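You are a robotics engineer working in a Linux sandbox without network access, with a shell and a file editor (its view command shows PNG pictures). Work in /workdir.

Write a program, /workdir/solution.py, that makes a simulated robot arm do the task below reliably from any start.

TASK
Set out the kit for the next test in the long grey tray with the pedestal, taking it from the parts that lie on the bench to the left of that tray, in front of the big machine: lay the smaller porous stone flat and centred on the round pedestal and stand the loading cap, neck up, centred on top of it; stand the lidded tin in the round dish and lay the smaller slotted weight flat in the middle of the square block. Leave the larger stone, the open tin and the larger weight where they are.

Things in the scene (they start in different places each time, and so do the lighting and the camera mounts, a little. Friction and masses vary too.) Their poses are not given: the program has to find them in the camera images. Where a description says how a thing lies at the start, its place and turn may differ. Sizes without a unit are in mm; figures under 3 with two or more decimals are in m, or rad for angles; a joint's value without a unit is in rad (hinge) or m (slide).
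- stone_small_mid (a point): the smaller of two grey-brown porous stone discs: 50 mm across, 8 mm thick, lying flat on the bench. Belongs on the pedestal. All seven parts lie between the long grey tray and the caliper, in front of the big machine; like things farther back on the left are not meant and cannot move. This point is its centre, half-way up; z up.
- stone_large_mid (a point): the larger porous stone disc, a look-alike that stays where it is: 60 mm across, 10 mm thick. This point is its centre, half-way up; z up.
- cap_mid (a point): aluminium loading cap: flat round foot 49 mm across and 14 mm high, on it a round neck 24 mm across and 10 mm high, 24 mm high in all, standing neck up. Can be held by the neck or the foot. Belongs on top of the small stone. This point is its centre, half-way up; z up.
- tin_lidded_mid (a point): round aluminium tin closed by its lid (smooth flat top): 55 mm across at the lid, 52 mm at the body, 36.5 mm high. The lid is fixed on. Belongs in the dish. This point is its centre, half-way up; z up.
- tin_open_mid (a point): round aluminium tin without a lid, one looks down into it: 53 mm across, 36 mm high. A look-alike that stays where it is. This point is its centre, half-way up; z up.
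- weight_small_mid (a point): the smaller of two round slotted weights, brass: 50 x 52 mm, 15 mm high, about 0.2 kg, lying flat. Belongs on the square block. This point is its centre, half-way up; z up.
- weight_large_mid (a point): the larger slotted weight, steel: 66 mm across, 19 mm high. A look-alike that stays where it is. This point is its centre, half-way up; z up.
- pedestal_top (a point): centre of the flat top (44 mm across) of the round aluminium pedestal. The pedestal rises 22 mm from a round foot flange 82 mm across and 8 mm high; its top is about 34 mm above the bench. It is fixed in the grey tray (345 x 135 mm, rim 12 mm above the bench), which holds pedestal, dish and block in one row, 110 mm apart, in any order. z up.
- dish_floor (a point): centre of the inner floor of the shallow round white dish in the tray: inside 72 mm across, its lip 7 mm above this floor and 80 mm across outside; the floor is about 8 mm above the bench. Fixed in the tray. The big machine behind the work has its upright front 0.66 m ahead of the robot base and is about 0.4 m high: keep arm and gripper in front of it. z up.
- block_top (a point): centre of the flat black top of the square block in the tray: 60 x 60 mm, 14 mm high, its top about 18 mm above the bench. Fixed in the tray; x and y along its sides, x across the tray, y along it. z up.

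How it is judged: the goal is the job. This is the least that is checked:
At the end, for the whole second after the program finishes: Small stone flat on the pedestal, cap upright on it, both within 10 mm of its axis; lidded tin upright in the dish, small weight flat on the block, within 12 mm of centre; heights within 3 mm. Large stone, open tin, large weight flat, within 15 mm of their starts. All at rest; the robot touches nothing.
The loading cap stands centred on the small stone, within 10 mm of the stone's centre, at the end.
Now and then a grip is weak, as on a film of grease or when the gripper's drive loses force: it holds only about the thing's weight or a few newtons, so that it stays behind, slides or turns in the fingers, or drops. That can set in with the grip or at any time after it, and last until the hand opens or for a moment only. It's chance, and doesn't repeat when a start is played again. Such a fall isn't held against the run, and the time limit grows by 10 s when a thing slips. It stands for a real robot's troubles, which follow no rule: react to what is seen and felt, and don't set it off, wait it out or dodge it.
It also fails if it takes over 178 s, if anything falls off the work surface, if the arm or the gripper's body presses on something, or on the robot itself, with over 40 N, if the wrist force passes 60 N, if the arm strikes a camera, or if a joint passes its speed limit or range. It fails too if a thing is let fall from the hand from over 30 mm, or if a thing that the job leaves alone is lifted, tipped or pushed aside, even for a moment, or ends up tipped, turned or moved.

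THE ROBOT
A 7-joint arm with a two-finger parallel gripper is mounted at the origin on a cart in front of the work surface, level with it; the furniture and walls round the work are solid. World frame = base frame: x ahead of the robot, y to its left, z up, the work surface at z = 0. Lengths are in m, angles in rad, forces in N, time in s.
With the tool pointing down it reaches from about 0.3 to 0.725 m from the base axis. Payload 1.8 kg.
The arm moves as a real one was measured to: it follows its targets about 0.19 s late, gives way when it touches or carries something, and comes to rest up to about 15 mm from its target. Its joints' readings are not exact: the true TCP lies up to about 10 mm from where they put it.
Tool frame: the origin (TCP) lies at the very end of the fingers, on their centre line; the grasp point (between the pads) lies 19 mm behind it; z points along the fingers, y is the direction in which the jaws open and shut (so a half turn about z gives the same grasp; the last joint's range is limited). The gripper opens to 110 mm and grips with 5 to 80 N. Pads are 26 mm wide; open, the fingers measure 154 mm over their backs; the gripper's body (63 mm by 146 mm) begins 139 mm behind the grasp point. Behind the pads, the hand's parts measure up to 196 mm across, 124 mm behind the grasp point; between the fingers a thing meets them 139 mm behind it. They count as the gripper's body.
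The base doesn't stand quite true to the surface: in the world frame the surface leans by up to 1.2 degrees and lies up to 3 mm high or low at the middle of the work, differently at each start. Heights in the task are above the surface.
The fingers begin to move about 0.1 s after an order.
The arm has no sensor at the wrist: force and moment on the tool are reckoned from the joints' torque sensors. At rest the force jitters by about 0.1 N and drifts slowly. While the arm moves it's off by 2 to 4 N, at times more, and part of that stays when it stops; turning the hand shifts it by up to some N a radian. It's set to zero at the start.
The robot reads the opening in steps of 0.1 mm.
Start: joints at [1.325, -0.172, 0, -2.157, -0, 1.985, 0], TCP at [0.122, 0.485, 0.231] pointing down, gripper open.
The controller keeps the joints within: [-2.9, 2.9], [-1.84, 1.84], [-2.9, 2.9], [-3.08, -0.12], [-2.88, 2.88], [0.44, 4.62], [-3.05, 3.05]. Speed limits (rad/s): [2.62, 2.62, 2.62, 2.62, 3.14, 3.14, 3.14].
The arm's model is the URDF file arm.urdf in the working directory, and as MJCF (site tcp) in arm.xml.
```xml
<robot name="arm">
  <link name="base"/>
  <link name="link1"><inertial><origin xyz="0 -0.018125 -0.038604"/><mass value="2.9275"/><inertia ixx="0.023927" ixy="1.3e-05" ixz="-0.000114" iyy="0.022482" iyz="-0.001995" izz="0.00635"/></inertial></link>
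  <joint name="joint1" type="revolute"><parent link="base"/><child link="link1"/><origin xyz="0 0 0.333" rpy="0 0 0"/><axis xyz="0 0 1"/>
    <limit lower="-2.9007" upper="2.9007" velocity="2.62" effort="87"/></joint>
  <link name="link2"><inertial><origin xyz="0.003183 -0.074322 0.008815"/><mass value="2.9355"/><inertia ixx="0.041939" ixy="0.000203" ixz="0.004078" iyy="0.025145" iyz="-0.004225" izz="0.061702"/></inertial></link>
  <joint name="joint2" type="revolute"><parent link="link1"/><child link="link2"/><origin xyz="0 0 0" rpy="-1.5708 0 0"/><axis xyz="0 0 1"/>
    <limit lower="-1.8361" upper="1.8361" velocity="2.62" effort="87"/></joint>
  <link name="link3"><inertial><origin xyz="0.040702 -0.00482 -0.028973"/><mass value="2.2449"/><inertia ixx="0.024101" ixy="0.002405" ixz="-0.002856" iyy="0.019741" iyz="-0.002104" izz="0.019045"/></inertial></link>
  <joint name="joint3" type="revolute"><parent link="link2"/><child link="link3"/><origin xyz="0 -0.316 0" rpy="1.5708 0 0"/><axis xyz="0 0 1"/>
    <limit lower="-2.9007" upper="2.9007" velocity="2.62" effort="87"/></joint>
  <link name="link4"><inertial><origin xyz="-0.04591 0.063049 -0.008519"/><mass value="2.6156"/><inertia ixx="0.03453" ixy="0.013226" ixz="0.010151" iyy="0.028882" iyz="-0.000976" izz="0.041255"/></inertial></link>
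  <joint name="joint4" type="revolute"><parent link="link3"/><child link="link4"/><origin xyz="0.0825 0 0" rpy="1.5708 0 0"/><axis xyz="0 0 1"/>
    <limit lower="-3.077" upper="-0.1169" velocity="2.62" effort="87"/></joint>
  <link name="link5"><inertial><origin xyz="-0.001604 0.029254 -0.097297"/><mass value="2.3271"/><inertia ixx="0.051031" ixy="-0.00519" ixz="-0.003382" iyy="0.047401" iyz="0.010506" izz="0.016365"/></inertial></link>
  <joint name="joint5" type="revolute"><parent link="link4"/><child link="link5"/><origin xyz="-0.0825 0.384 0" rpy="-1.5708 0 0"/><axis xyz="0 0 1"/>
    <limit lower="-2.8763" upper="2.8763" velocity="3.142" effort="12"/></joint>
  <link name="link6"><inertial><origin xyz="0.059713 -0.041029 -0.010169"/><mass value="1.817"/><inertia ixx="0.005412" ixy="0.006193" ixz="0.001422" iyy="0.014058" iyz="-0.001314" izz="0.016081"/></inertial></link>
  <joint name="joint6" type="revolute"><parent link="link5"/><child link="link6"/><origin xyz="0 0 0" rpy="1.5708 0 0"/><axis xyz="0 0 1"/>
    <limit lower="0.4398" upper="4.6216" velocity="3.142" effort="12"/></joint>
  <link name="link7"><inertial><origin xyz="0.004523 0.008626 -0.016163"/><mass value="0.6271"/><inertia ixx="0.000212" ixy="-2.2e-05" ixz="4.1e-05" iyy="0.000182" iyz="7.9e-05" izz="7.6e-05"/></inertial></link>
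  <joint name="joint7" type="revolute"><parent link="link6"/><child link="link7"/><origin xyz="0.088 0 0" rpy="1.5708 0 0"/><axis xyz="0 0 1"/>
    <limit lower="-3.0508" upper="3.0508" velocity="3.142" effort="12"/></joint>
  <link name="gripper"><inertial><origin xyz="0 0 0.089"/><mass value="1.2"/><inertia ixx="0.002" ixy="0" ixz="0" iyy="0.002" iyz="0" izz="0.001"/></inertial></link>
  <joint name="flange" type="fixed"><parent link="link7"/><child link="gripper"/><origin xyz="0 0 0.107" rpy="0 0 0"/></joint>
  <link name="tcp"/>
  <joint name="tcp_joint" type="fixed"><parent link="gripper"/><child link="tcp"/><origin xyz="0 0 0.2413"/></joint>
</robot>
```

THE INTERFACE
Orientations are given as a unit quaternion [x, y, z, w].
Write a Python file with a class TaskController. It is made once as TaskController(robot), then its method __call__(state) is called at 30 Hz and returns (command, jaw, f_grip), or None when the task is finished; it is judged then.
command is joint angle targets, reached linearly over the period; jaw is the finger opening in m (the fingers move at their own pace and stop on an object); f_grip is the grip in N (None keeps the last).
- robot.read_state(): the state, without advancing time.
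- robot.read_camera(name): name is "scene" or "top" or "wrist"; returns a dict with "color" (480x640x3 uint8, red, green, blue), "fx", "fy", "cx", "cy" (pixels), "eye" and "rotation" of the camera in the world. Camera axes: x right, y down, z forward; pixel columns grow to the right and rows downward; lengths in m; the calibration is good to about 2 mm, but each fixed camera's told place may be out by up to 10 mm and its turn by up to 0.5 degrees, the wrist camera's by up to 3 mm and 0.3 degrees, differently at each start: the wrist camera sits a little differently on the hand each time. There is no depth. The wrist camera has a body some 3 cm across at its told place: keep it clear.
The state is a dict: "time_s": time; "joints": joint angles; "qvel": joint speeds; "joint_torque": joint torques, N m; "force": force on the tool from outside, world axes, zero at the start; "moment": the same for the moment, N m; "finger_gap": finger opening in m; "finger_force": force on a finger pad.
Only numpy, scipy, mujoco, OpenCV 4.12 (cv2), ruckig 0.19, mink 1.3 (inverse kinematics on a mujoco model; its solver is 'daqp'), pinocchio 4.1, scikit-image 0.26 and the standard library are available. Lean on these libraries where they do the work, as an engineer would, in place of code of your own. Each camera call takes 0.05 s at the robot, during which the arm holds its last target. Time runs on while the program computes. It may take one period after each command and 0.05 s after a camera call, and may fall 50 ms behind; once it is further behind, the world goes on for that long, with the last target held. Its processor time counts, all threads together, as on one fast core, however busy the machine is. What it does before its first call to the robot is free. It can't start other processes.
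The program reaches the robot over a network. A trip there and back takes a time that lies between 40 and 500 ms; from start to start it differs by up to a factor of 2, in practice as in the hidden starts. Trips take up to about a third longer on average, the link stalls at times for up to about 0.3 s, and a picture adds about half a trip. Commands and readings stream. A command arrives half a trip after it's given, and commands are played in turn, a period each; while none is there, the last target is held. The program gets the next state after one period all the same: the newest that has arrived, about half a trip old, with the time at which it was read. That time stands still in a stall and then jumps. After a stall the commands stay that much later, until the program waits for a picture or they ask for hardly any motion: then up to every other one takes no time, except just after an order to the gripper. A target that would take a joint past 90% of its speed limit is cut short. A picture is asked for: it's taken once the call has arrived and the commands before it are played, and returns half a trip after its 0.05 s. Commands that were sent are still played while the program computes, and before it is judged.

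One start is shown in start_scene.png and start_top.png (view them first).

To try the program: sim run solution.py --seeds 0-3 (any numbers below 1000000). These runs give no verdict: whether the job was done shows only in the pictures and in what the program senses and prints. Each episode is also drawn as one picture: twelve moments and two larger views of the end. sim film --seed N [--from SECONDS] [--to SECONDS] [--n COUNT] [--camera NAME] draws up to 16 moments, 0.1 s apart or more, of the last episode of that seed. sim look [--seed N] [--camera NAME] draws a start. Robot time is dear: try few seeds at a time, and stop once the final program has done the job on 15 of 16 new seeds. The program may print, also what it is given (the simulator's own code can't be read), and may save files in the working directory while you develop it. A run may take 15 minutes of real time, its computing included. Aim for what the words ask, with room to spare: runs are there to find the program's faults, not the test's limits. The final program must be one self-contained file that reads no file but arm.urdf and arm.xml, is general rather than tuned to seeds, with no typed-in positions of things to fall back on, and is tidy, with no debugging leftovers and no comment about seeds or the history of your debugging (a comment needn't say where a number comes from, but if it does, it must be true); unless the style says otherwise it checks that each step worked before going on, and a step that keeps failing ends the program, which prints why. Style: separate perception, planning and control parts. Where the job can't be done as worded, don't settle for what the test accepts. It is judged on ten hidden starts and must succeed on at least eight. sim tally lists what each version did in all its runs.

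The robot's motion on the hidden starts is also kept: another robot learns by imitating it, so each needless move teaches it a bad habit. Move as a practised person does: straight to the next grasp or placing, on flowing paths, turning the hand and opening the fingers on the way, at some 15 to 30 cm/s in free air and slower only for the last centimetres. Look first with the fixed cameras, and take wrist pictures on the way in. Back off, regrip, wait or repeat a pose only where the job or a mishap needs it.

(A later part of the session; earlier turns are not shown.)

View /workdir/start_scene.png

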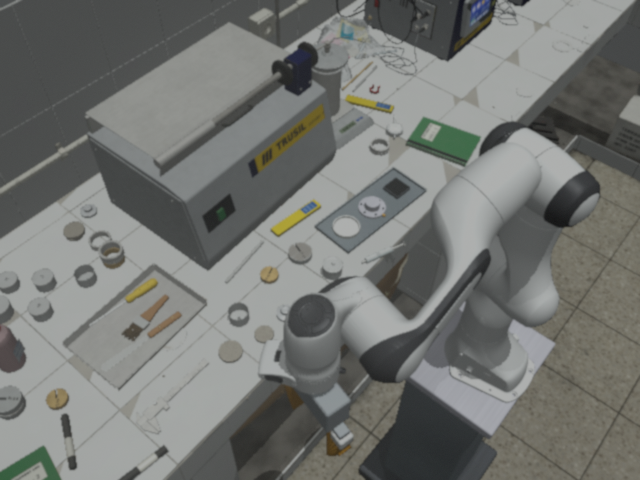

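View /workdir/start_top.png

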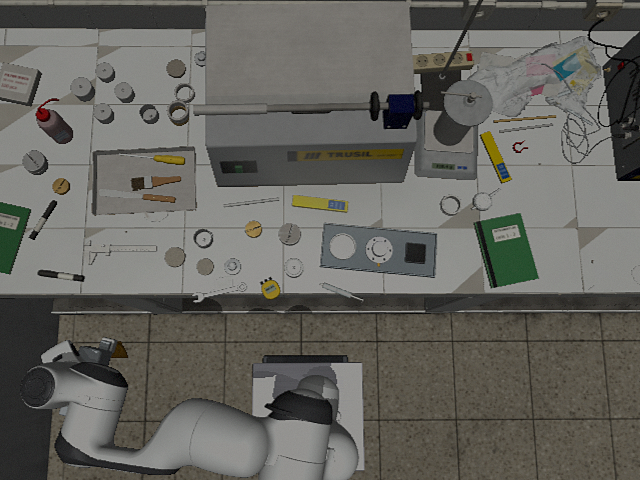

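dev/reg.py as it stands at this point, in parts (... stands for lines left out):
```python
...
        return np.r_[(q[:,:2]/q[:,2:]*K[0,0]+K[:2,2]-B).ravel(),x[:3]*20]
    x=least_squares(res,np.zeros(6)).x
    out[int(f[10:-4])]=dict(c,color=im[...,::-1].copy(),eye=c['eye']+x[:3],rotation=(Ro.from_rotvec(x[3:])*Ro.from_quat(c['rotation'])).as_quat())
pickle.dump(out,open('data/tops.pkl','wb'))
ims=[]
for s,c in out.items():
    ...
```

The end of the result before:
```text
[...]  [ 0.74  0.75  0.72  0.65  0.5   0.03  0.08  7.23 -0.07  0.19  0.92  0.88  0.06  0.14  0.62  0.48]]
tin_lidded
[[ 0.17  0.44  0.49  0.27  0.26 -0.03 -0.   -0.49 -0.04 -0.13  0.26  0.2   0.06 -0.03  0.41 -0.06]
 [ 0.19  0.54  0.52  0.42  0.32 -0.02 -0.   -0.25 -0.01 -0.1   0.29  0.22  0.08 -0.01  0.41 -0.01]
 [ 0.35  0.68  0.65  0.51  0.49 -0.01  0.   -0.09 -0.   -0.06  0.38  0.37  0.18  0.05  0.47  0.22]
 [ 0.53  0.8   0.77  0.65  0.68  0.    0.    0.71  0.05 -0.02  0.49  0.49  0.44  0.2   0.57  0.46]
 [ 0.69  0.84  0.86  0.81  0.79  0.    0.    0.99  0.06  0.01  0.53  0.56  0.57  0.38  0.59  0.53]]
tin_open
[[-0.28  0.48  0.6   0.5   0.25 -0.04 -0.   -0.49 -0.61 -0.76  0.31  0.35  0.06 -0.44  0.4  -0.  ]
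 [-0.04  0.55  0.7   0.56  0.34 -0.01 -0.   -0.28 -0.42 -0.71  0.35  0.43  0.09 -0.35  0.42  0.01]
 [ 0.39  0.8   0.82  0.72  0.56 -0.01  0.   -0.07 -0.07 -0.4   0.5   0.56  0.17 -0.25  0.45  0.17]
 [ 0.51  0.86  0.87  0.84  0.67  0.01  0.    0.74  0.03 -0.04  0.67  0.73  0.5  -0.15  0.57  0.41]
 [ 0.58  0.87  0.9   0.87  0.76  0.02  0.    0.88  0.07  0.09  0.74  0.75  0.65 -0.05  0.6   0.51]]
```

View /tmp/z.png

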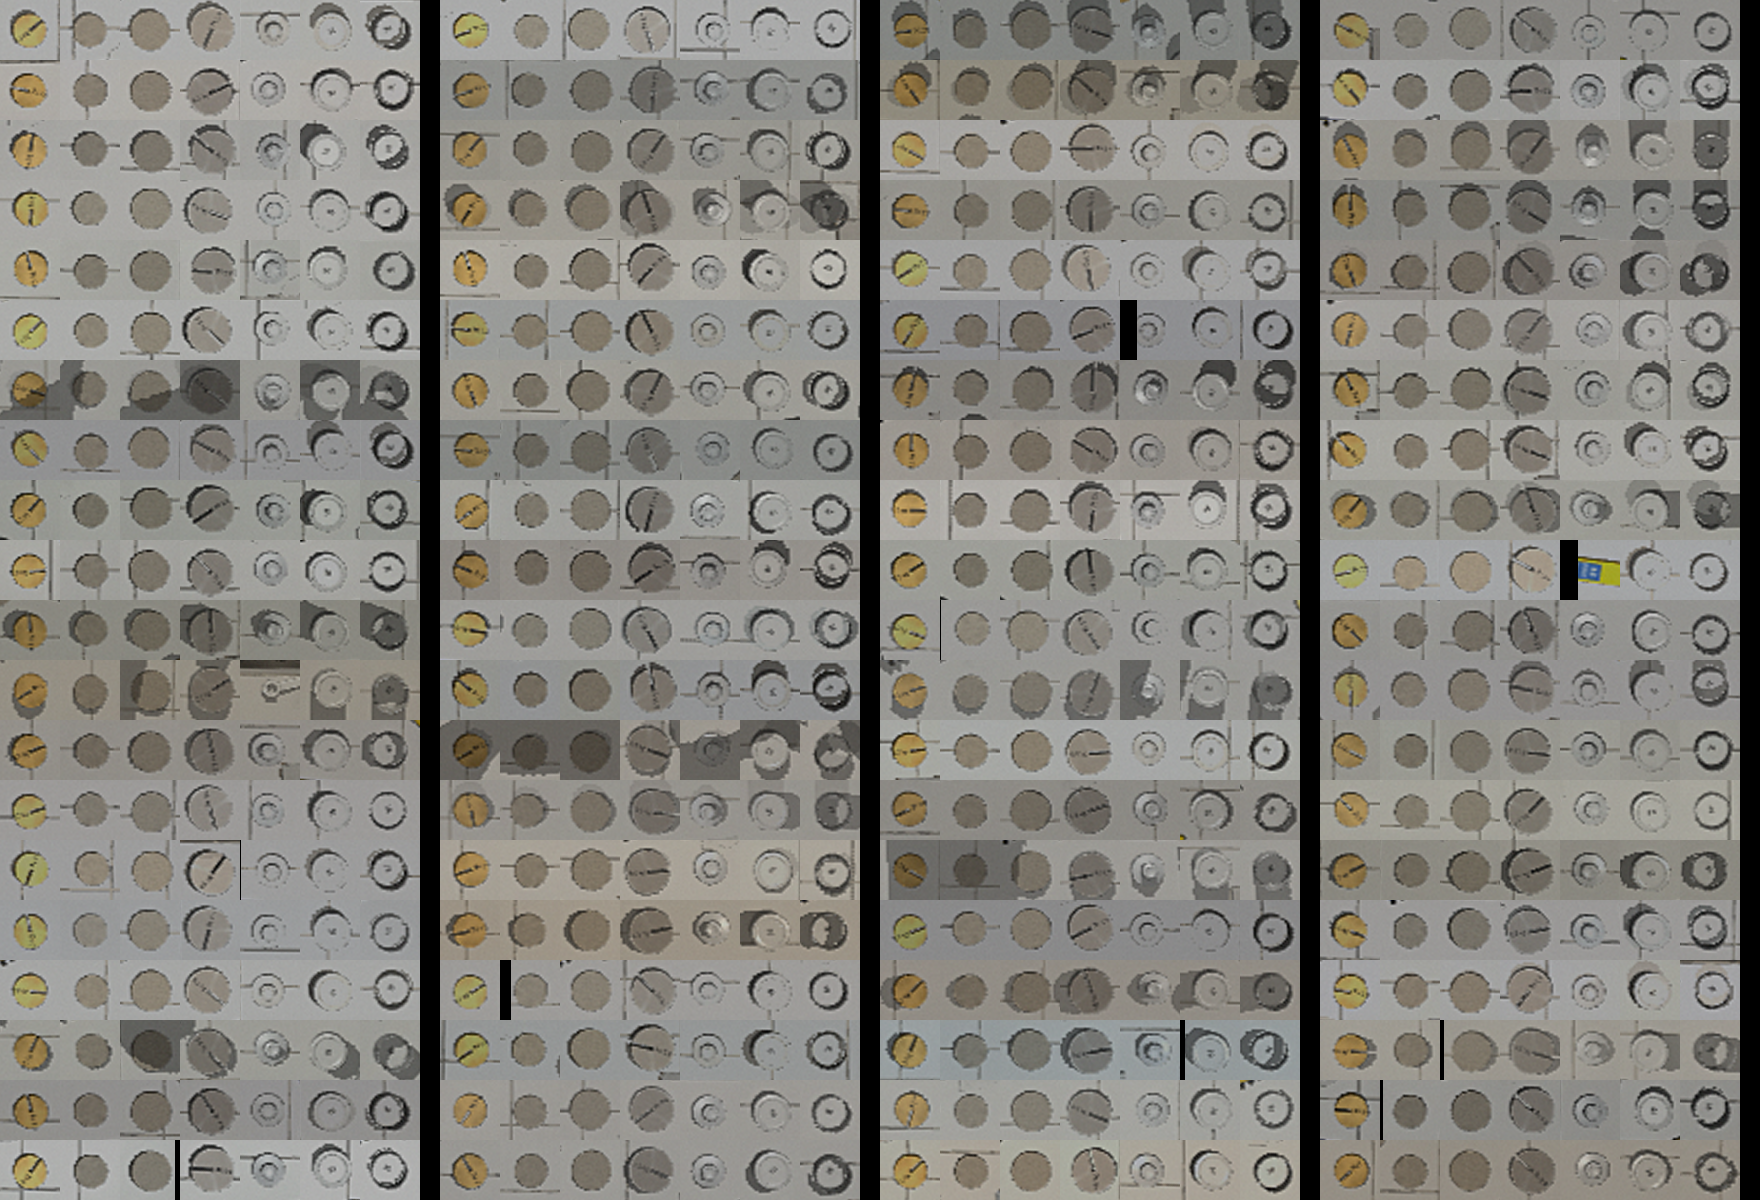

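```bash
cd /workdir; cat > solution.py <<'E'
"""Set out the test kit: stone and cap on the pedestal, tin in the dish, weight on the block.

Perception  finds everything in the top camera, then measures it with the wrist camera.
Planning    chooses the order of work, the turn of the hand and the travel heights.
Control     makes the soft, late arm follow jerk-limited strokes, and feels for contact.
Task        the sequence, with a check after each step and recovery from slips.

Units are m, rad, s and N. A thing's position is the centre of its underside.
"""
import itertools
from collections import deque
from dataclasses import dataclass

import cv2
import mink
import mujoco
import numpy as np
import ruckig
from scipy import ndimage
from scipy.spatial.transform import Rotation

cv2.setNumThreads(1)

PERIOD = 1 / 30
MACHINE_FRONT = 0.66
UP = np.array([0.0, 0.0, 1.0])


@dataclass(frozen=True)
class Part:
    name: str
    radius: float
    height: float
    rings: tuple           # circular edges seen from above, as (radius, height)
    station: str = ""      # where it belongs; none for a look-alike
    tip_height: float = 0  # height of the fingertips above its underside when held
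    mass: float = 0


STONE = Part("small stone", 0.025, 0.008, ((0.025, 0.008),), "pedestal", 0.0007, 0.03)
CAP = Part("cap", 0.0245, 0.024, ((0.0245, 0.014), (0.012, 0.024)), "pedestal", 0.004, 0.08)
TIN = Part("lidded tin", 0.0275, 0.0365,
           ((0.0275, 0.0365), (0.023, 0.0365), (0.0195, 0.0365)), "dish", 0.015, 0.04)
WEIGHT = Part("small weight", 0.026, 0.015, ((0.0255, 0.015),), "block", 0.003, 0.2)
LARGE_STONE = Part("large stone", 0.030, 0.010, ((0.030, 0.010),))
OPEN_TIN = Part("open tin", 0.0265, 0.036, ((0.0265, 0.036),))
LARGE_WEIGHT = Part("large weight", 0.033, 0.019, ((0.033, 0.019),))
KIT = (STONE, CAP, TIN, WEIGHT)
PARTS = KIT + (LARGE_STONE, OPEN_TIN, LARGE_WEIGHT)

TRAY_HALF = np.array([0.1725, 0.0675])
TRAY_FLOOR = 0.004
TRAY_RIM = 0.012
STATION_PITCH = 0.110
SEAT_HEIGHT = {"pedestal": 0.034, "dish": 0.008, "block": 0.018}
STATION_TOP = {"pedestal": 0.034, "dish": 0.015, "block": 0.018}
STATION_RADIUS = 0.042

PAD_HALF_WIDTH = 0.013
FINGER_THICKNESS = 0.022


class Mishap(Exception):
    """A step did not work, but can be tried again."""


class GiveUp(Exception):
    """The job cannot be finished."""


def turn(angle):
    """Rotation about the vertical."""
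    c, s = np.cos(angle), np.sin(angle)
    return np.array([[c, -s, 0], [s, c, 0], [0, 0, 1]])


def hand_down(yaw):
    """Tool orientation, fingers down, with the camera side facing the direction `yaw`."""
    return turn(yaw) @ np.diag([1.0, -1.0, -1.0])


def apart(a, b):
    """Horizontal distance."""
    return float(np.hypot(a[0] - b[0], a[1] - b[1]))


# ======================================================================================
# Perception
# ======================================================================================

class View:
    """A picture with its calibration."""

    def __init__(self, shot):
        self.color = shot["color"]
        self.eye = np.asarray(shot["eye"], float)
        self.axes = Rotation.from_quat(shot["rotation"]).as_matrix()
        self.focal = np.array([shot["fx"], shot["fy"]])
        self.centre = np.array([shot["cx"], shot["cy"]])

    def project(self, points):
        local = (points - self.eye) @ self.axes
        return local[..., :2] / local[..., 2:] * self.focal + self.centre

    def onto_height(self, point, height):
        """Where the line of sight through `point` meets the given height."""
        ray = point - self.eye
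        return self.eye + ray * (height - self.eye[2]) / ray[2]


def sample(image, pixels, interpolation=cv2.INTER_LINEAR):
    """Image values at a 2-D array of pixel positions, zero outside the image."""
    return cv2.remap(image, pixels.astype(np.float32), None, interpolation)


def gradients(color):
    smooth = cv2.GaussianBlur(color.astype(np.float32), (0, 0), 0.7)
    return cv2.Sobel(smooth, -1, 1, 0, scale=1 / 8), cv2.Sobel(smooth, -1, 0, 1, scale=1 / 8)


def edge_directions(gu, gv):
    """(cos 2a, sin 2a) of each edge's normal: a faint edge counts as much as a shadow's."""
    mean = np.full((1, 3), 1 / 3, np.float32)
    uu, vv, uv = (cv2.GaussianBlur(cv2.transform(p, mean), (0, 0), 0.8)
                  for p in (gu * gu, gv * gv, gu * gv))
    energy = uu + vv + 1.0
    return (uu - vv) / energy, 2 * uv / energy


def warmth(color):
    """Log ratio of red to blue, which shadows hardly change."""
    color = color.astype(np.float32) + 4
    return np.log(color[..., 0] / color[..., 2])


def within(value, low, high, scale):
    """Score that is zero inside a range and falls off outside it."""
    return -0.03 * np.minimum(((value - np.clip(value, low, high)) / scale) ** 2, 16)


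@dataclass
class Tray:
    centre: np.ndarray
    heading: float
    order: tuple  # the stations along the heading

    def station(self, name):
        """The point at bench level under a station."""
        along = (self.order.index(name) - 1) * STATION_PITCH
        return self.centre + turn(self.heading)[:, 0] * along

    def distance(self, points):
        """Horizontal distance of points from the tray, zero over it."""
        local = (points[..., :2] - self.centre[:2]) @ turn(self.heading)[:2, :2]
        return np.linalg.norm(np.maximum(np.abs(local) - TRAY_HALF, 0), axis=-1)


class Survey:
    """The strip of bench before the machine, rectified from the top camera."""

    CELL = 0.0015
    PLANE = 0.02

    def __init__(self, view):
        self.view = view
        x, y = np.meshgrid(np.arange(0.33, MACHINE_FRONT + 0.02, self.CELL),
                           np.arange(-0.62, 0.62, self.CELL), indexing="ij")
        self.points = np.stack([x, y, np.full_like(x, self.PLANE)], -1)
        color = sample(view.color, view.project(self.points), cv2.INTER_CUBIC)
        self.cos2, self.sin2 = edge_directions(*gradients(color))
        self.warm = warmth(color)
        self.warm -= np.median(self.warm)
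        self.light = np.log(color.astype(np.float32) + 4).mean(2)
        self.light -= np.percentile(self.light, 75)
        self.busy = np.minimum(np.hypot(*gradients(self.light)) / 0.05, 1)

    def _offsets(self, radius):
        n = int(radius / self.CELL) + 3
        v, u = np.mgrid[-n:n + 1, -n:n + 1] * self.CELL
        return np.hypot(u, v), np.arctan2(v, u)

    def _ring(self, radius):
        """How well the edges follow a circle about each cell."""
        r, angle = self._offsets(radius)
        weight = np.exp(-0.5 * ((r - radius) / (0.6 * self.CELL)) ** 2)
        weight /= weight.sum()
        return (cv2.filter2D(self.cos2, -1, weight * np.cos(2 * angle))
                + cv2.filter2D(self.sin2, -1, weight * np.sin(2 * angle)))

    def _band(self, image, inner, outer):
        """Mean of an image over an annulus about each cell."""
        r, _ = self._offsets(outer)
        weight = (r >= inner) & (r <= outer)
        return cv2.filter2D(image.astype(np.float32), -1, weight / weight.sum())

    def _peaks(self, score, count):
        cells = np.argwhere(score == ndimage.maximum_filter(score, 27))
        cells = tuple(cells[np.argsort(-score[tuple(cells.T)])[:count]].T)
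        return self.points[cells], score[cells]

    def _at(self, image, points):
        cells = (points[..., :2] - self.points[0, 0, :2]) / self.CELL
        cells = np.moveaxis(cells.reshape(-1, 2), -1, 0)
        values = ndimage.map_coordinates(image, cells, order=1, mode="nearest")
        return values.reshape(points.shape[:-1])

    def _on_bench(self, point, seen_height):
        return self.view.onto_height(point, seen_height) * [1, 1, 0]

    def find_tray(self):
        """Two bright rounds and a black square in one row."""
        bright = self._band(self.light, 0.024, 0.038) - self._band(self.light, 0.044, 0.052)
        rounds, scores = self._peaks(self._ring(0.040) + np.minimum(bright, 0.4), 6)
        dark = self._band(self.light, 0.046, 0.052) - self._band(self.light, 0, 0.022)
        rows = []
        for i, j in itertools.permutations(range(len(rounds)), 2):
            a, b = rounds[i], rounds[j]
            for pitches, block in ((1, 2 * b - a), (2, (a + b) / 2)):
                if abs(apart(a, b) - pitches * STATION_PITCH) < 0.008:
                    score = scores[i] + scores[j] + min(float(self._at(dark, block)), 0.8)
                    rows.append((score, a, b, block))
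        if not rows:
            raise GiveUp("the tray is not to be seen")
        _, a, b, block = max(rows, key=lambda row: row[0])
        machined = self._band(self.busy, 0.016, 0.034) + self._ring(0.022)
        dish, pedestal = sorted((a, b), key=lambda p: float(self._at(machined, p)))
        row = sorted((("dish", dish), ("pedestal", pedestal), ("block", block)),
                     key=lambda station: station[1][1])
        places = np.array([self._on_bench(p, TRAY_RIM) for _, p in row])
        along = places[2] - places[0]
        return Tray(places.mean(0), np.arctan2(along[1], along[0]), tuple(n for n, _ in row))

    def _part_scores(self):
        band, light, warm = self._band, self.light, self.warm
        ring25, ring27 = self._ring(0.025), self._ring(0.027)
        tint = band(warm, 0, 0.021)
        tint_beyond = band(warm, 0.026, 0.029) / np.maximum(tint, 0.05)
        face, rim = band(light, 0.008, 0.018), band(light, 0.021, 0.026)
        busy_core, busy_face = band(self.busy, 0, 0.018), band(self.busy, 0.009, 0.022)
        number = band(light, 0.007, 0.011) - band(light, 0, 0.004)
        brass = band(np.clip(1.8 - np.abs(warm - 0.62) / 0.22, 0, 1), 0, 0.022)
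        metal = within(band(np.abs(warm), 0, 0.021), 0, 0.045, 0.02)
        stone = within(tint, 0.1, 0.2, 0.02) + within(busy_core, 0, 0.25, 0.08)
        tin = ring27 + metal + within(number, 0.1, 1, 0.04)
        return {
            STONE: ring25 + stone + within(tint_beyond, -1, 0.2, 0.2),
            CAP: (0.4 * ring25 + 0.6 * self._ring(0.012) + metal + 0.15
                  + within(number, -1, 0, 0.08) + within(busy_face, 0.55, 1, 0.1)
                  + within(band(light < -1.0, 0.026, 0.042), 0, 0.02, 0.04)),
            TIN: (tin + within(face, -0.05, 1, 0.15) + within(busy_face, 0, 0.4, 0.1)
                  + within(rim - face, -0.05, 1, 0.06)),
            WEIGHT: ring25 + brass - 0.9,
            LARGE_STONE: self._ring(0.030) + stone + within(tint_beyond, 0.8, 2, 0.2),
            OPEN_TIN: tin + within(rim, -1, -0.3, 0.1) + within(busy_face, 0.45, 1, 0.1),
            LARGE_WEIGHT: (self._ring(0.033) + within(tint, 0.04, 0.13, 0.02)
                           + within(busy_core, 0.45, 0.6, 0.08)),
        }

    def find_parts(self, tray):
        """For each part its likely places, led by the best joint assignment of all seven."""
        allowed = ((self.points[..., 1] > tray.centre[1]) & (tray.distance(self.points) > 0.02)
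                   & (self.points[..., 0] < MACHINE_FRONT - 0.02))
        count = 4
        peaks = [self._peaks(np.where(allowed, score, -9), count)
                 for score in self._part_scores().values()]
        places, scores = (np.array(column) for column in zip(*peaks))
        choices = np.array(list(itertools.product(range(count), repeat=len(PARTS))))
        total = scores[np.arange(len(PARTS)), choices].sum(1)
        for a, b in itertools.combinations(range(len(PARTS)), 2):
            clash = np.linalg.norm(places[a][:, None] - places[b], axis=-1) < 0.055
            total -= 9 * clash[choices[:, a], choices[:, b]]
        best = choices[np.argmax(total)]
        return {part: [self._on_bench(places[k, i], part.rings[0][1])
                       for i in sorted(range(count), key=lambda i: i != best[k])]
                for k, part in enumerate(PARTS)}

    def clutter(self, points):
        """Share of the given bench points at which something other than bare bench shows."""
        odd = np.maximum(self._at(self.busy, points), np.abs(self._at(self.warm, points)) > 0.3)
        return odd.mean(-1)


def circle(radius, height, along=0.0, count=48):
    """Edge points and tangents of a level circle."""
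    angle = np.arange(count) * 2 * np.pi / count
    c, s, zero = np.cos(angle), np.sin(angle), np.zeros(count)
    return np.c_[along + radius * c, radius * s, zero + height, -s, c, zero]


def rectangle(half_length, half_width, height, along=0.0, count=12):
    """Edge points and tangents of a level rectangle."""
    steps = np.linspace(-0.9, 0.9, count)
    return np.array([row for s in steps for side in (-1, 1) for row in (
        [along + s * half_length, side * half_width, height, 1, 0, 0],
        [along + side * half_length, s * half_width, height, 0, 1, 0])])


def part_edges(part):
    return np.vstack([circle(*ring) for ring in part.rings])


def tray_edges(tray):
    along = {name: (i - 1) * STATION_PITCH for i, name in enumerate(tray.order)}
    return np.vstack([
        circle(0.040, STATION_TOP["dish"], along["dish"]),
        circle(0.036, STATION_TOP["dish"], along["dish"], 24),
        circle(0.041, TRAY_FLOOR + 0.008, along["pedestal"]),
        circle(0.022, STATION_TOP["pedestal"], along["pedestal"], 24),
        rectangle(0.030, 0.030, STATION_TOP["block"], along["block"], 8),
        rectangle(*TRAY_HALF, TRAY_RIM)])


@dataclass
class Match:
    position: np.ndarray
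    heading: float
    quality: float  # 1 if every visible edge of the model is in the picture, 0 by chance


class WristView(View):
    """A wrist picture, in which edge models are located."""

    CAMERA_IN_TOOL = np.array([0.0802, 0.0151, -0.2209])
    CAMERA_TILT = Rotation.from_euler("ZX", [np.pi / 2, -0.2426]).as_matrix()

    def __init__(self, shot, gap):
        super().__init__(shot)
        self.tool_axes = self.axes @ self.CAMERA_TILT.T
        self.tcp = self.eye - self.tool_axes @ self.CAMERA_IN_TOOL
        self.gu, self.gv = gradients(self.color)
        self.directions = np.dstack(edge_directions(self.gu, self.gv))
        self.open = np.ones(self.color.shape[:2], np.float32)
        self.open[455:] = 0
        for side in (-1, 1):
            finger = [(x, side * (gap / 2 + y), z)
                      for z, half, thick in ((0, 0.008, 0.003), (-0.06, 0.014, 0.025),
                                             (-0.13, 0.016, 0.045))
                      for x in (-half, half) for y in (-0.001, thick)]
            self._hide(self.tcp + np.array(finger) @ self.tool_axes.T)

    def _hide(self, points):
        hull = cv2.convexHull(self.project(points).astype(np.int32))
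        cv2.fillConvexPoly(self.open, hull, 0)

    def hide_part(self, part, position):
        """Leave out of later matches what a part covers."""
        self._hide(position + np.vstack([circle(part.radius + 0.002, z)[:, :3]
                                         for z in (0, part.rings[0][1])]))

    def _outline(self, edges, pose):
        """Pixels and image normals of the edge points at a pose (x, y, z, heading)."""
        rotation = turn(pose[3])
        points = edges[:, :3] @ rotation.T + pose[:3]
        pixels = self.project(points)
        tangents = self.project(points + 1e-3 * edges[:, 3:] @ rotation.T) - pixels
        tangents /= np.linalg.norm(tangents, axis=1, keepdims=True)
        return points, pixels, tangents[:, ::-1] * [1, -1]

    def _agreement(self, pixels, normals):
        """For each row of pixels, how well the picture's edges follow the model's."""
        wanted = np.c_[normals[:, 0] ** 2 - normals[:, 1] ** 2, 2 * normals.prod(1)]
        visible = sample(self.open, pixels)
        agree = np.einsum("ijk,jk,ij->i", sample(self.directions, pixels), wanted, visible)
        return agree / np.maximum(visible.sum(1), 0.4 * len(normals))

    def _search(self, edges, pose, reach, keep_off):
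        """The best horizontal shift of a pose, on a grid."""
        steps = np.arange(-reach, reach + 1e-6, max(0.0012, reach / 80))
        shifts = np.array(np.meshgrid(steps, steps, 0.0)).reshape(3, -1).T
        keep = np.linalg.norm(shifts, axis=1) <= reach
        for place in keep_off:
            keep &= np.linalg.norm((pose[:3] + shifts - place)[:, :2], axis=1) > 0.035
        if not keep.any():
            return pose
        shifts = shifts[keep]
        points, _, normals = self._outline(edges, pose)
        scores = self._agreement(self.project(points + shifts[:, None]), normals)
        return pose + np.append(shifts[np.argmax(scores)], 0)

    def _nearest_edges(self, pixels, normals, window):
        """Along each normal: the offset of the edge found there, and its weight."""
        offsets = np.arange(-window, window + 0.01, 0.25)
        lines = pixels[:, None] + offsets[:, None] * normals[:, None]
        gu, gv = sample(self.gu, lines), sample(self.gv, lines)
        nu, nv = normals[:, 0, None, None], normals[:, 1, None, None]
        strength = (np.linalg.norm(gu * nu + gv * nv, axis=2)
                    - np.linalg.norm(gu * nv - gv * nu, axis=2))
        crest = (strength == ndimage.maximum_filter1d(strength, 5, axis=1)) & (strength > 0)
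        crest[:, [0, -1]] = False
        merit = crest * np.sqrt(np.abs(strength)) * np.exp(-(offsets / window) ** 2)
        rows, best = np.arange(len(pixels)), merit.argmax(1)
        weight = crest[rows, best] * np.minimum(strength[rows, best] / 4, 1)
        return offsets[best], weight * sample(self.open, pixels[None])[0]

    def locate(self, edges, position, reach, height_doubt, heading=0.0, heading_doubt=1e-6,
               keep_off=()):
        """Find an edge model within `reach` of a position; its apparent size gives its height."""
        guess = np.append(position, heading)
        pose = self._search(edges, guess, reach, keep_off)
        prior = np.diag([0, 0, height_doubt ** -2, heading_doubt ** -2])
        for window in (4, 3, 2.5, 2, 2):
            _, pixels, normals = self._outline(edges, pose)
            offset, weight = self._nearest_edges(pixels, normals, window)
            weight = weight / (1 + (2.5 * offset / window) ** 2)
            slope = np.array([((self._outline(edges, pose + 1e-4 * d)[1] - pixels)
                               * normals).sum(1) / 1e-4 for d in np.eye(4)])
            pose = pose + np.linalg.solve((slope * weight) @ slope.T + prior + np.eye(4),
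                                          (slope * weight) @ offset + prior @ (guess - pose))
        _, pixels, normals = self._outline(edges, pose)
        return Match(pose[:3], pose[3], float(self._agreement(pixels[None], normals)[0]))

    def locate_part(self, part, position, reach, height_doubt, keep_off=()):
        """The part's match near a position, or None if it is not there, standing level."""
        match = self.locate(part_edges(part), position, reach, height_doubt, keep_off=keep_off)
        return match if match.quality > 0.4 else None

    def locate_tray(self, tray, reach):
        match = self.locate(tray_edges(tray), tray.centre, reach, 0.01, tray.heading, 0.03)
        return Tray(match.position, match.heading, tray.order) if match.quality > 0.3 else None


class Bench:
    """What is known of where things are, in the frame of the arm's joint readings."""

    def __init__(self, survey):
        self.survey = survey
        self.surveyed_tray = survey.find_tray()
        self.candidates = survey.find_parts(self.surveyed_tray)
        self.measured = {}
        self.measured_tray = None
        self.fixes = []  # (place in the survey, shift found there with the wrist camera)

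    def shift(self, place):
        """Survey-to-arm shift, as last measured nearest to a place."""
        if not self.fixes:
            return np.zeros(3)
        return min(self.fixes, key=lambda fix: apart(fix[0], place))[1]

    def level(self, place):
        """Height of the bench at a place."""
        return self.shift(place)[2]

    def position(self, part):
        if part in self.measured:
            return self.measured[part]
        surveyed = self.candidates[part][0]
        return surveyed + self.shift(surveyed)

    @property
    def tray(self):
        if self.measured_tray:
            return self.measured_tray
        seen = self.surveyed_tray
        return Tray(seen.centre + self.shift(seen.centre), seen.heading, seen.order)

    def note_part(self, part, position):
        if part not in self.measured:
            surveyed = self.candidates[part][0]
            self.fixes.append((surveyed, position - surveyed))
        self.measured[part] = position

    def note_tray(self, tray):
        if not self.measured_tray:
            surveyed = self.surveyed_tray.centre
            self.fixes.append((surveyed, tray.centre - surveyed))
        self.measured_tray = tray

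    def others(self, part):
        return [self.position(other) for other in PARTS if other is not part]

    def seat(self, part):
        """Where a part belongs."""
        height = SEAT_HEIGHT[part.station] + (STONE.height if part is CAP else 0)
        return self.tray.station(part.station) + height * UP

    def obstacles(self, without=None):
        """Rows of (x, y, radius, height of top) for the parts and stations."""
        rows = [(*self.position(p)[:2], p.radius, self.position(p)[2] + p.height)
                for p in PARTS if p is not without]
        rows += [(*self.tray.station(name)[:2], STATION_RADIUS, self.tray.centre[2] + top)
                 for name, top in STATION_TOP.items()]
        return np.array(rows)


# ======================================================================================
# Planning
# ======================================================================================

# Plan view of the hand, wrist and camera in the tool frame, as circles (x, y, radius).
HAND_CIRCLES = np.array([(x, y, 0.0) for x in (-0.032, 0.032) for y in (-0.098, 0.098)]
                        + [(0, 0, 0.055), (0.045, 0.045, 0.04), (0.080, 0.015, 0.022)])
LAST_JOINT_RANGE = 2.95
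LOW_CLUTTER = 0.02  # height allowed for tools and such on the bench
HEADROOM = 0.02


def work_order(tray):
    """The farthest station first, so that nothing is carried over what is already set out."""
    return sorted(KIT, key=lambda part: tray.order.index(part.station))


def opening_for(part):
    return 2 * part.radius + 0.020


def machine_clearance(x, yaw):
    """Distance from the hand to the machine's front, for arrays of TCP x and yaw."""
    x, yaw = np.asarray(x)[..., None], np.asarray(yaw)[..., None]
    cx, cy, radius = HAND_CIRCLES.T
    return MACHINE_FRONT - (x + cx * np.cos(yaw) + cy * np.sin(yaw) + radius).max(-1)


def finger_footprints(place, yaws, opening):
    """For each yaw, the bench points under the two open fingers."""
    local = np.array([(x, side * (opening / 2 + y), 0) for side in (-1, 1)
                      for x in np.linspace(-PAD_HALF_WIDTH, PAD_HALF_WIDTH, 5)
                      for y in np.linspace(0, FINGER_THICKNESS, 4)])
    return np.array([place + local @ turn(yaw).T for yaw in yaws])


def grasp_cost(bench, part, yaws):
    """Cost of coming down round a part at each yaw, from what lies next to it."""
    place = bench.position(part)
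    prints = finger_footprints(place, yaws, opening_for(part))
    near = bench.obstacles(without=part)
    near = near[near[:, 3] > place[2] + 0.003]
    room = (np.linalg.norm(prints[:, :, None, :2] - near[:, :2], axis=-1) - near[:, 2])
    room = room.min((1, 2), initial=1.0)
    if bench.tray.distance(place) > 0:
        room = np.minimum(room, bench.tray.distance(prints).min(1))
        clutter = bench.survey.clutter(prints - bench.shift(place))
    else:
        inside = np.abs((prints - bench.tray.centre) @ turn(bench.tray.heading))[..., :2]
        if place[2] < bench.tray.centre[2] + TRAY_RIM:
            room = np.minimum(room, (TRAY_HALF - inside).min((1, 2)))
        clutter = 0
    return (np.maximum(0.016 - room, 0) / 0.008) ** 2 + 3 * clutter


def choose_yaw(start, start_yaw, goal, extra_cost=None):
    """The least turn of the hand that keeps it off the machine all the way to the goal."""
    bearing = np.arctan2(goal[1], goal[0])
    yaws = start_yaw + np.arange(-120, 121) * 0.05
    yaws = yaws[np.abs(yaws - bearing) < LAST_JOINT_RANGE]
    share = np.linspace(0, 1, 12)[1:, None]
    clearance = machine_clearance(start[0] + share * (goal[0] - start[0]),
                                  start_yaw + share * (yaws - start_yaw))
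    cost = np.abs(yaws - start_yaw) + ((np.maximum(0.015 - clearance, 0) / 0.005) ** 2).max(0)
    if extra_cost:
        cost += extra_cost(yaws)
    return yaws[np.argmin(cost)]


def highest_on_route(obstacles, start, goal, half_width):
    """Top of the highest obstacle within `half_width` of a straight route."""
    route = goal[:2] - start[:2]
    relative = obstacles[:, :2] - start[:2]
    share = np.clip(relative @ route / max(route @ route, 1e-9), 0, 1)
    distance = np.linalg.norm(relative - share[:, None] * route, axis=1)
    return obstacles[distance < obstacles[:, 2] + half_width, 3].max(initial=-np.inf)


# ======================================================================================
# Control
# ======================================================================================

class Stroke:
    """Jerk-limited motion of a few coordinates along a line; can be redirected at any time."""

    def __init__(self, position):
        size = len(position)
        self.generator = ruckig.Ruckig(size, PERIOD)
        self.input, self.output = ruckig.InputParameter(size), ruckig.OutputParameter(size)
        self.input.current_position = list(position)
        self.input.synchronization = ruckig.Synchronization.Phase
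        self.goal = np.array(position)
        self.moving = False
        self.time_left = 0.0

    @property
    def position(self):
        return np.array(self.input.current_position)

    @property
    def velocity(self):
        return np.array(self.input.current_velocity)

    def go(self, goal, speed, acceleration, jerk, end_velocity=0.0, duration=None):
        self.goal = np.array(goal, float)
        self.input.control_interface = ruckig.ControlInterface.Position
        self.input.target_position = list(goal)
        self.input.target_velocity = [end_velocity] * len(goal)
        self.input.max_velocity = list(speed)
        self.input.max_acceleration = list(acceleration)
        self.input.max_jerk = list(jerk)
        self.input.minimum_duration = duration
        self.moving = True

    def brake(self):
        self.input.control_interface = ruckig.ControlInterface.Velocity
        self.input.target_velocity = [0.0] * len(self.goal)
        self.input.minimum_duration = None

    def step(self):
        if self.moving:
            result = self.generator.update(self.input, self.output)
            self.output.pass_to_input(self.input)
            self.moving = result == ruckig.Result.Working
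            self.time_left = max(self.output.trajectory.duration - self.output.time, 0.0)


class Arm:
    """Turns strokes of the TCP into joint targets.

    The arm acts like springs and dampers, in the joints and at the flange, working against
    joint friction. The targets lead the wanted path by the deflection that this takes.
    """

    JOINT_STIFFNESS = np.diag([40.0, 30, 50, 25, 35, 25, 10])
    JOINT_DAMPING = np.diag([4.0, 6, 5, 5, 3, 2, 1])
    FLANGE_STIFFNESS = np.diag([400.0, 400, 400, 15, 15, 15])
    FLANGE_DAMPING = np.diag([37.0, 37, 37, 2, 2, 2])
    FRICTION = np.array([0.6, 0.92, 0, 0.8, 0, 0.59, 0.42])
    TORQUE_BIAS = np.array([0, -0.8, 0, 0.85, 0, 0.15, 0.05])
    FRICTION_TRAVEL = 0.0015  # joint travel over which the friction changes side

    def __init__(self):
        self.model = mujoco.MjModel.from_xml_path("arm.xml")
        self.data = mujoco.MjData(self.model)
        self.wanted = mink.Configuration(self.model)
        self.tcp_task = mink.FrameTask("tcp", "site", position_cost=1.0, orientation_cost=0.5)
        self.elbow_task = mink.PostureTask(self.model, cost=[0, 0, 1, 0, 0, 0, 0])
        self.elbow_task.set_target(np.zeros(7))
        self.limits = [mink.ConfigurationLimit(self.model, min_distance_from_limits=0.04)]
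        self.friction_side = np.zeros(7)
        self.joint_speed = np.zeros(7)
        self.payload = 0.0
        self.history = deque(maxlen=12)  # (time, TCP height, vertical force)
        self.state = self.tcp = self.across = self.lift = None

    def sense(self, state):
        self.state = state
        self.data.qpos[:] = state["joints"]
        mujoco.mj_kinematics(self.model, self.data)
        self.tcp = self.data.site("tcp").xpos.copy()
        if not self.history or state["time_s"] > self.history[-1][0]:
            self.history.append((state["time_s"], self.tcp[2], state["force"][2]))
        if self.across is None:
            axes = self.data.site("tcp").xmat.reshape(3, 3)
            self.across = Stroke([*self.tcp[:2], np.arctan2(axes[1, 0], axes[0, 0])])
            self.lift = Stroke([self.tcp[2]])
            self.wanted.update(state["joints"])

    @property
    def position(self):
        """Where the TCP is being sent at present."""
        return np.append(self.across.position[:2], self.lift.position)

    @property
    def yaw(self):
        return self.across.position[2]

    @property
    def moving(self):
        return self.across.moving or self.lift.moving

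    @property
    def vertical_force(self):
        return np.mean([row[2] for row in list(self.history)[-2:]])

    @property
    def sink_rate(self):
        rows = list(self.history)[-4:]
        return (rows[0][1] - rows[-1][1]) / max(rows[-1][0] - rows[0][0], PERIOD)

    def move_across(self, place, yaw):
        route = np.abs(place[:2] - self.position[:2])
        share = np.maximum(route / max(np.linalg.norm(route), 1e-6), 0.3)
        self.across.go([*place[:2], yaw], [*(0.27 * share), 1.4], [*(0.8 * share), 4.0],
                       [*(5.0 * share), 20.0])

    def move_to_height(self, height, speed=0.2, end_velocity=0.0, duration=None):
        self.lift.go([height], [speed], [0.8], [6.0], end_velocity, duration)

    def brake(self):
        self.across.brake()
        self.lift.brake()

    def command(self):
        """Advance the strokes by one period and return the joint targets."""
        self.across.step()
        self.lift.step()
        before = self.wanted.q
        self.tcp_task.set_target(mink.SE3.from_rotation_and_translation(
            mink.SO3.from_matrix(hand_down(self.yaw)), self.position))
        for _ in range(3):
            velocity = mink.solve_ik(self.wanted, [self.tcp_task, self.elbow_task], PERIOD,
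                                     "daqp", damping=1e-5, limits=self.limits)
            self.wanted.integrate_inplace(velocity, PERIOD)
        return self.wanted.q + self._deflection(self.wanted.q - before)

    def _deflection(self, step):
        model, data = self.model, self.wanted.data
        jacobian, inertia_torque = np.zeros((6, 7)), np.zeros(7)
        mujoco.mj_jacBody(model, data, jacobian[:3], jacobian[3:], model.body("gripper").id)
        speed = step / PERIOD
        mujoco.mj_makeM(model, data)
        mujoco.mj_mulM(model, data, inertia_torque, (speed - self.joint_speed) / PERIOD)
        self.joint_speed = speed
        self.friction_side = np.clip(self.friction_side + 2 * step / self.FRICTION_TRAVEL, -1, 1)
        stiffness = self.JOINT_STIFFNESS + jacobian.T @ self.FLANGE_STIFFNESS @ jacobian
        damping = self.JOINT_DAMPING + jacobian.T @ self.FLANGE_DAMPING @ jacobian
        torque = (self.TORQUE_BIAS + self.FRICTION * self.friction_side + damping @ speed
                  + inertia_torque + jacobian[2] * 9.81 * self.payload)
        return np.linalg.solve(stiffness, torque)


# ======================================================================================
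# Task
# ======================================================================================

class TaskController:
    """Runs the job as a generator that yields once per control period."""

    GRIP_FORCE = 35.0
    CREEP_SPEED = 0.03
    TRIES = 4
    TOLERANCE = 0.006  # a part farther than this from its seat is set down again

    def __init__(self, robot):
        self.robot = robot
        self.arm = Arm()
        self.bench = None
        self.jaw = 0.11
        self.held = None
        self.held_gap = 0.0
        self.steps = self._job()

    def __call__(self, state):
        self.arm.sense(state)
        try:
            next(self.steps)
        except StopIteration:
            return None
        return self.arm.command(), self.jaw, self.GRIP_FORCE

    def _say(self, text):
        print(f"{self.arm.state['time_s']:5.1f} s  {text}")

    def _look(self):
        return WristView(self.robot.read_camera("wrist"), self.arm.state["finger_gap"])

    # ---- the job

    def _job(self):
        try:
            self.bench = Bench(Survey(View(self.robot.read_camera("top"))))
            for part in work_order(self.bench.tray):
                yield from self._set_out(part)
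            yield from self._withdraw()
            self._say("the kit is set out")
        except GiveUp as reason:
            self._say(f"giving up: {reason}")

    def _set_out(self, part):
        for _ in range(self.TRIES):
            try:
                yield from self._pick(part)
                yield from self._place(part)
                return
            except Mishap as mishap:
                raise GiveUp(f"{part.name}: {mishap}")

    def _pick(self, part):
        arm, bench = self.arm, self.bench
        place = bench.position(part)
        yaw = choose_yaw(arm.position, arm.yaw, place, lambda yaws: grasp_cost(bench, part, yaws))
        first = not bench.fixes
        yield from self._travel(place + (0.085 if first else 0.06) * UP, yaw, opening_for(part))
        match = self._look().locate_part(part, place, 0.04 if first else 0.025, 0.008,
                                         bench.others(part))
        if not match:
            raise Mishap("not where it was expected")
        self._say(f"{part.name} at {match.position.round(4)} q {match.quality:.2f} off {(match.position - place).round(4)} yaw {yaw:.2f}")
        bench.note_part(part, match.position)
        place = match.position
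        yield from self._line_up(place, yaw, place[2] + part.height + 0.012)
        if part is not TIN:
            touch = yield from self._feel_down(place[2])
            self._say(f"touch {touch - place[2]:.4f}")
            arm.move_to_height(touch + part.tip_height)
        else:
            arm.move_to_height(place[2] + part.tip_height)
        while arm.moving:
            yield
        yield from self._grip(part)

    def _place(self, part):
        arm, bench = self.arm, self.bench
        seat = bench.seat(part)
        yaw = choose_yaw(arm.position, arm.yaw, seat)
        yield from self._travel(seat + (part.tip_height + 0.03) * UP, yaw)
        view = self._look()
        in_hand = view.locate_part(part, view.tcp - part.tip_height * UP, 0.012, 0.003)
        if not in_hand:
            raise Mishap("not seen level in the hand")
        view.hide_part(part, in_hand.position)
        tray = view.locate_tray(bench.tray, 0.025)
        if not tray:
            raise Mishap("the tray is not where it was expected")
        bench.note_tray(tray)
        self._say(f"in hand {((in_hand.position - view.tcp) @ view.tool_axes).round(4)} q {in_hand.quality:.2f} seat off {(bench.seat(part) - seat).round(4)}")
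        seat = bench.seat(part)
        goal = seat - (in_hand.position - view.tcp) * [1, 1, 0] + part.tip_height * UP
        yield from self._line_up(goal, yaw, goal[2] + 0.016)
        touch = yield from self._feel_down(goal[2])
        self._say(f"touch {touch - goal[2]:.4f} err {(arm.tcp - goal).round(4)}")
        arm.payload = 0.0
        arm.move_to_height(touch)
        while arm.moving:
            yield
        yield from self._release(part)
        match = self._look().locate_part(part, seat, 0.02, 0.003)
        if not match:
            raise Mishap("not seen on its seat")
        bench.note_part(part, match.position)
        self._say(f"{part.name} set down off {(match.position - seat).round(4)} q {match.quality:.2f}")

    def _withdraw(self):
        self.arm.move_to_height(self.arm.position[2] + 0.1)
        while self.arm.moving:
            yield

    # ---- moves

    def _travel(self, goal, yaw, opening=None):
        """Up, across and down to the goal in one arc, just high enough for what lies below."""
        arm, bench = self.arm, self.bench
        obstacles = bench.obstacles(without=self.held)
        hanging = self.held.tip_height if self.held else 0.0
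        margin = HEADROOM if bench.fixes else 2 * HEADROOM
        started, height = False, None
        while not started or arm.moving:
            top = max(highest_on_route(obstacles, arm.position, goal, 0.065),
                      bench.level(arm.position) + LOW_CLUTTER) + hanging
            if not started and arm.position[2] + 0.15 * arm.lift.velocity[0] > top:
                arm.move_across(goal, yaw)
                self.jaw = opening or self.jaw
                started = True
                yield
            wanted = max(goal[2], top + margin)
            if height is None or abs(wanted - height) > 0.005:
                height = wanted
                sinking = started and height < arm.position[2]
                arm.move_to_height(height, duration=arm.across.time_left if sinking else None)
            self._check_grip()
            yield

    def _line_up(self, goal, yaw, safe_height):
        """Come over the goal, sinking meanwhile no lower than the safe height."""
        arm = self.arm
        arm.move_across(goal, yaw)
        arm.move_to_height(min(safe_height, arm.position[2]))
        while apart(arm.position, goal) > 0.003:
            self._check_grip()
            yield

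    def _feel_down(self, expected):
        """Go down, the last centimetre slowly, until something is touched; returns that height."""
        arm = self.arm
        resting_force = arm.vertical_force
        arm.move_to_height(expected + 0.006, 0.15, -self.CREEP_SPEED)
        while arm.lift.moving:
            self._check_grip()
            yield
        arm.move_to_height(expected - 0.025, self.CREEP_SPEED)
        while arm.lift.moving:
            push = arm.vertical_force - resting_force
            if push > 8 or (push > 2.5 and arm.sink_rate < 0.3 * self.CREEP_SPEED):
                return arm.tcp[2]
            self._check_grip()
            yield
        raise Mishap("nothing was felt below")

    def _grip(self, part):
        self.jaw = 2 * part.radius - 0.012
        gaps = deque(maxlen=3)
        for _ in range(45):
            yield
            gaps.append(self.arm.state["finger_gap"])
            if gaps[-1] < opening_for(part) - 0.005 and np.ptp(gaps) < 0.0003:
                break
        if abs(gaps[-1] - 2 * part.radius) > 0.004:
            raise Mishap(f"the fingers closed to {gaps[-1] * 1000:.0f} mm")
        self.held, self.held_gap = part, gaps[-1]
        self.arm.payload = part.mass

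    def _check_grip(self):
        if self.held and self.arm.state["finger_gap"] < self.held_gap - 0.006:
            raise Mishap("it slipped out of the fingers")

    def _release(self, part):
        self.held = None
        self.jaw = opening_for(part)
        for _ in range(6):
            yield
E
cat > dev/tail.py <<'E'


# ---- development logger
import pickle as _pk, time as _tm
class _Rob:
    def __init__(s,r,o): s.r=r;s.o=o
    def read_state(s): return s.r.read_state()
    def read_camera(s,n):
        c=s.r.read_camera(n)
        import sys
        fr=sys._getframe(1);names=[];part=None
        for _ in range(4):
            if fr is None: break
            names.append(fr.f_code.co_name)
            if part is None and 'part' in fr.f_locals: part=fr.f_locals['part'].name
            fr=fr.f_back
        s.o._pics.append(dict(c,name=n,i=len(s.o._log),gap=s.o.arm.state['finger_gap'],by=names,part=part,calls=[]));return c
_loc=WristView.locate
_cur=[None]
def _locate(self,edges,*a,**k):
    m=_loc(self,edges,*a,**k)
    _cur[0]._pics[-1]['calls'].append((edges,a,k,m.position,m.heading,m.quality));return m
WristView.locate=_locate
_Base=TaskController
class TaskController(_Base):
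    def __init__(s,r):
        s._log=[];s._pics=[];s._txt=[];_cur[0]=s;super().__init__(_Rob(r,s))
    def _say(s,t): s._txt.append((len(s._log),t));super()._say(t)
    def _dump(s):
        n='data/r_%d.pkl'%(_tm.time_ns()//1000000%10**9);_pk.dump((s._log,s._pics,s._txt),open(n,'wb'));print(n)
    def __call__(s,st):
        t=_tm.process_time()
        try: o=super().__call__(st)
        except Exception:
            s._dump();raise
        if o is None: s._dump()
        else: s._log.append(dict(st,u=o[0],jaw=o[1],ref=s.arm.position,yaw=s.arm.yaw,tcp=s.arm.tcp,qr=s.arm.wanted.q,held=s.held and s.held.name,payload=s.arm.payload,cpu=_tm.process_time()-t))
        return o
E
cat > dev/ttop.py <<'E'
import sys,pickle,time;sys.path.insert(0,'.')
from solution import *
T=pickle.load(open('data/tops.pkl','rb'));pat=[]
keys=list(T)[int(sys.argv[1]):][:80]
for s in keys:
    c=T[s];t=time.process_time();v=View(c);b=Bench(Survey(v));t=time.process_time()-t
    ps=[b.position(p)+p.rings[0][1]*UP for p in PARTS]+[b.tray.station(n)+.015*UP for n in SEAT_HEIGHT]
    g=np.stack(list(np.mgrid[24:-24:-1,24:-24:-1]*.0018)+[np.zeros((48,48))],-1)
    pat.append(np.hstack([sample(v.color,v.project(p+g),cv2.INTER_CUBIC) for p in ps]+[np.zeros((48,6,3),'u1')]))
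print(t)
cv2.imwrite('/tmp/z.png',np.hstack([np.vstack(pat[k*20:k*20+20]) for k in range(4)])[...,::-1])
c=pickle.load(open(sorted(__import__('glob').glob('data/p0*'))[0],'rb'));w=WristView(c['wrist'],.11);print(w.tcp,w.tool_axes)
im=w.color*(.5+.5*w.open[...,None]);cv2.imwrite('/tmp/z0.png',im[...,::-1]*1.5)
E
python dev/ttop.py 0
```

View /tmp/z.png

View /tmp/z0.png

```text
0.24016715799999844
[0.12156634 0.48403418 0.23045937] [[ 2.43116818e-01  9.69997016e-01 -3.54583498e-05]
 [ 9.69996084e-01 -2.43116635e-01 -1.37802301e-03]
 [-1.34529872e-03  3.00626109e-04 -9.99999050e-01]]
[ WARN:0@19.943] global loadsave.cpp:1063 imwrite_ Unsupported depth image for selected encoder is fallbacked to CV_8U.
```

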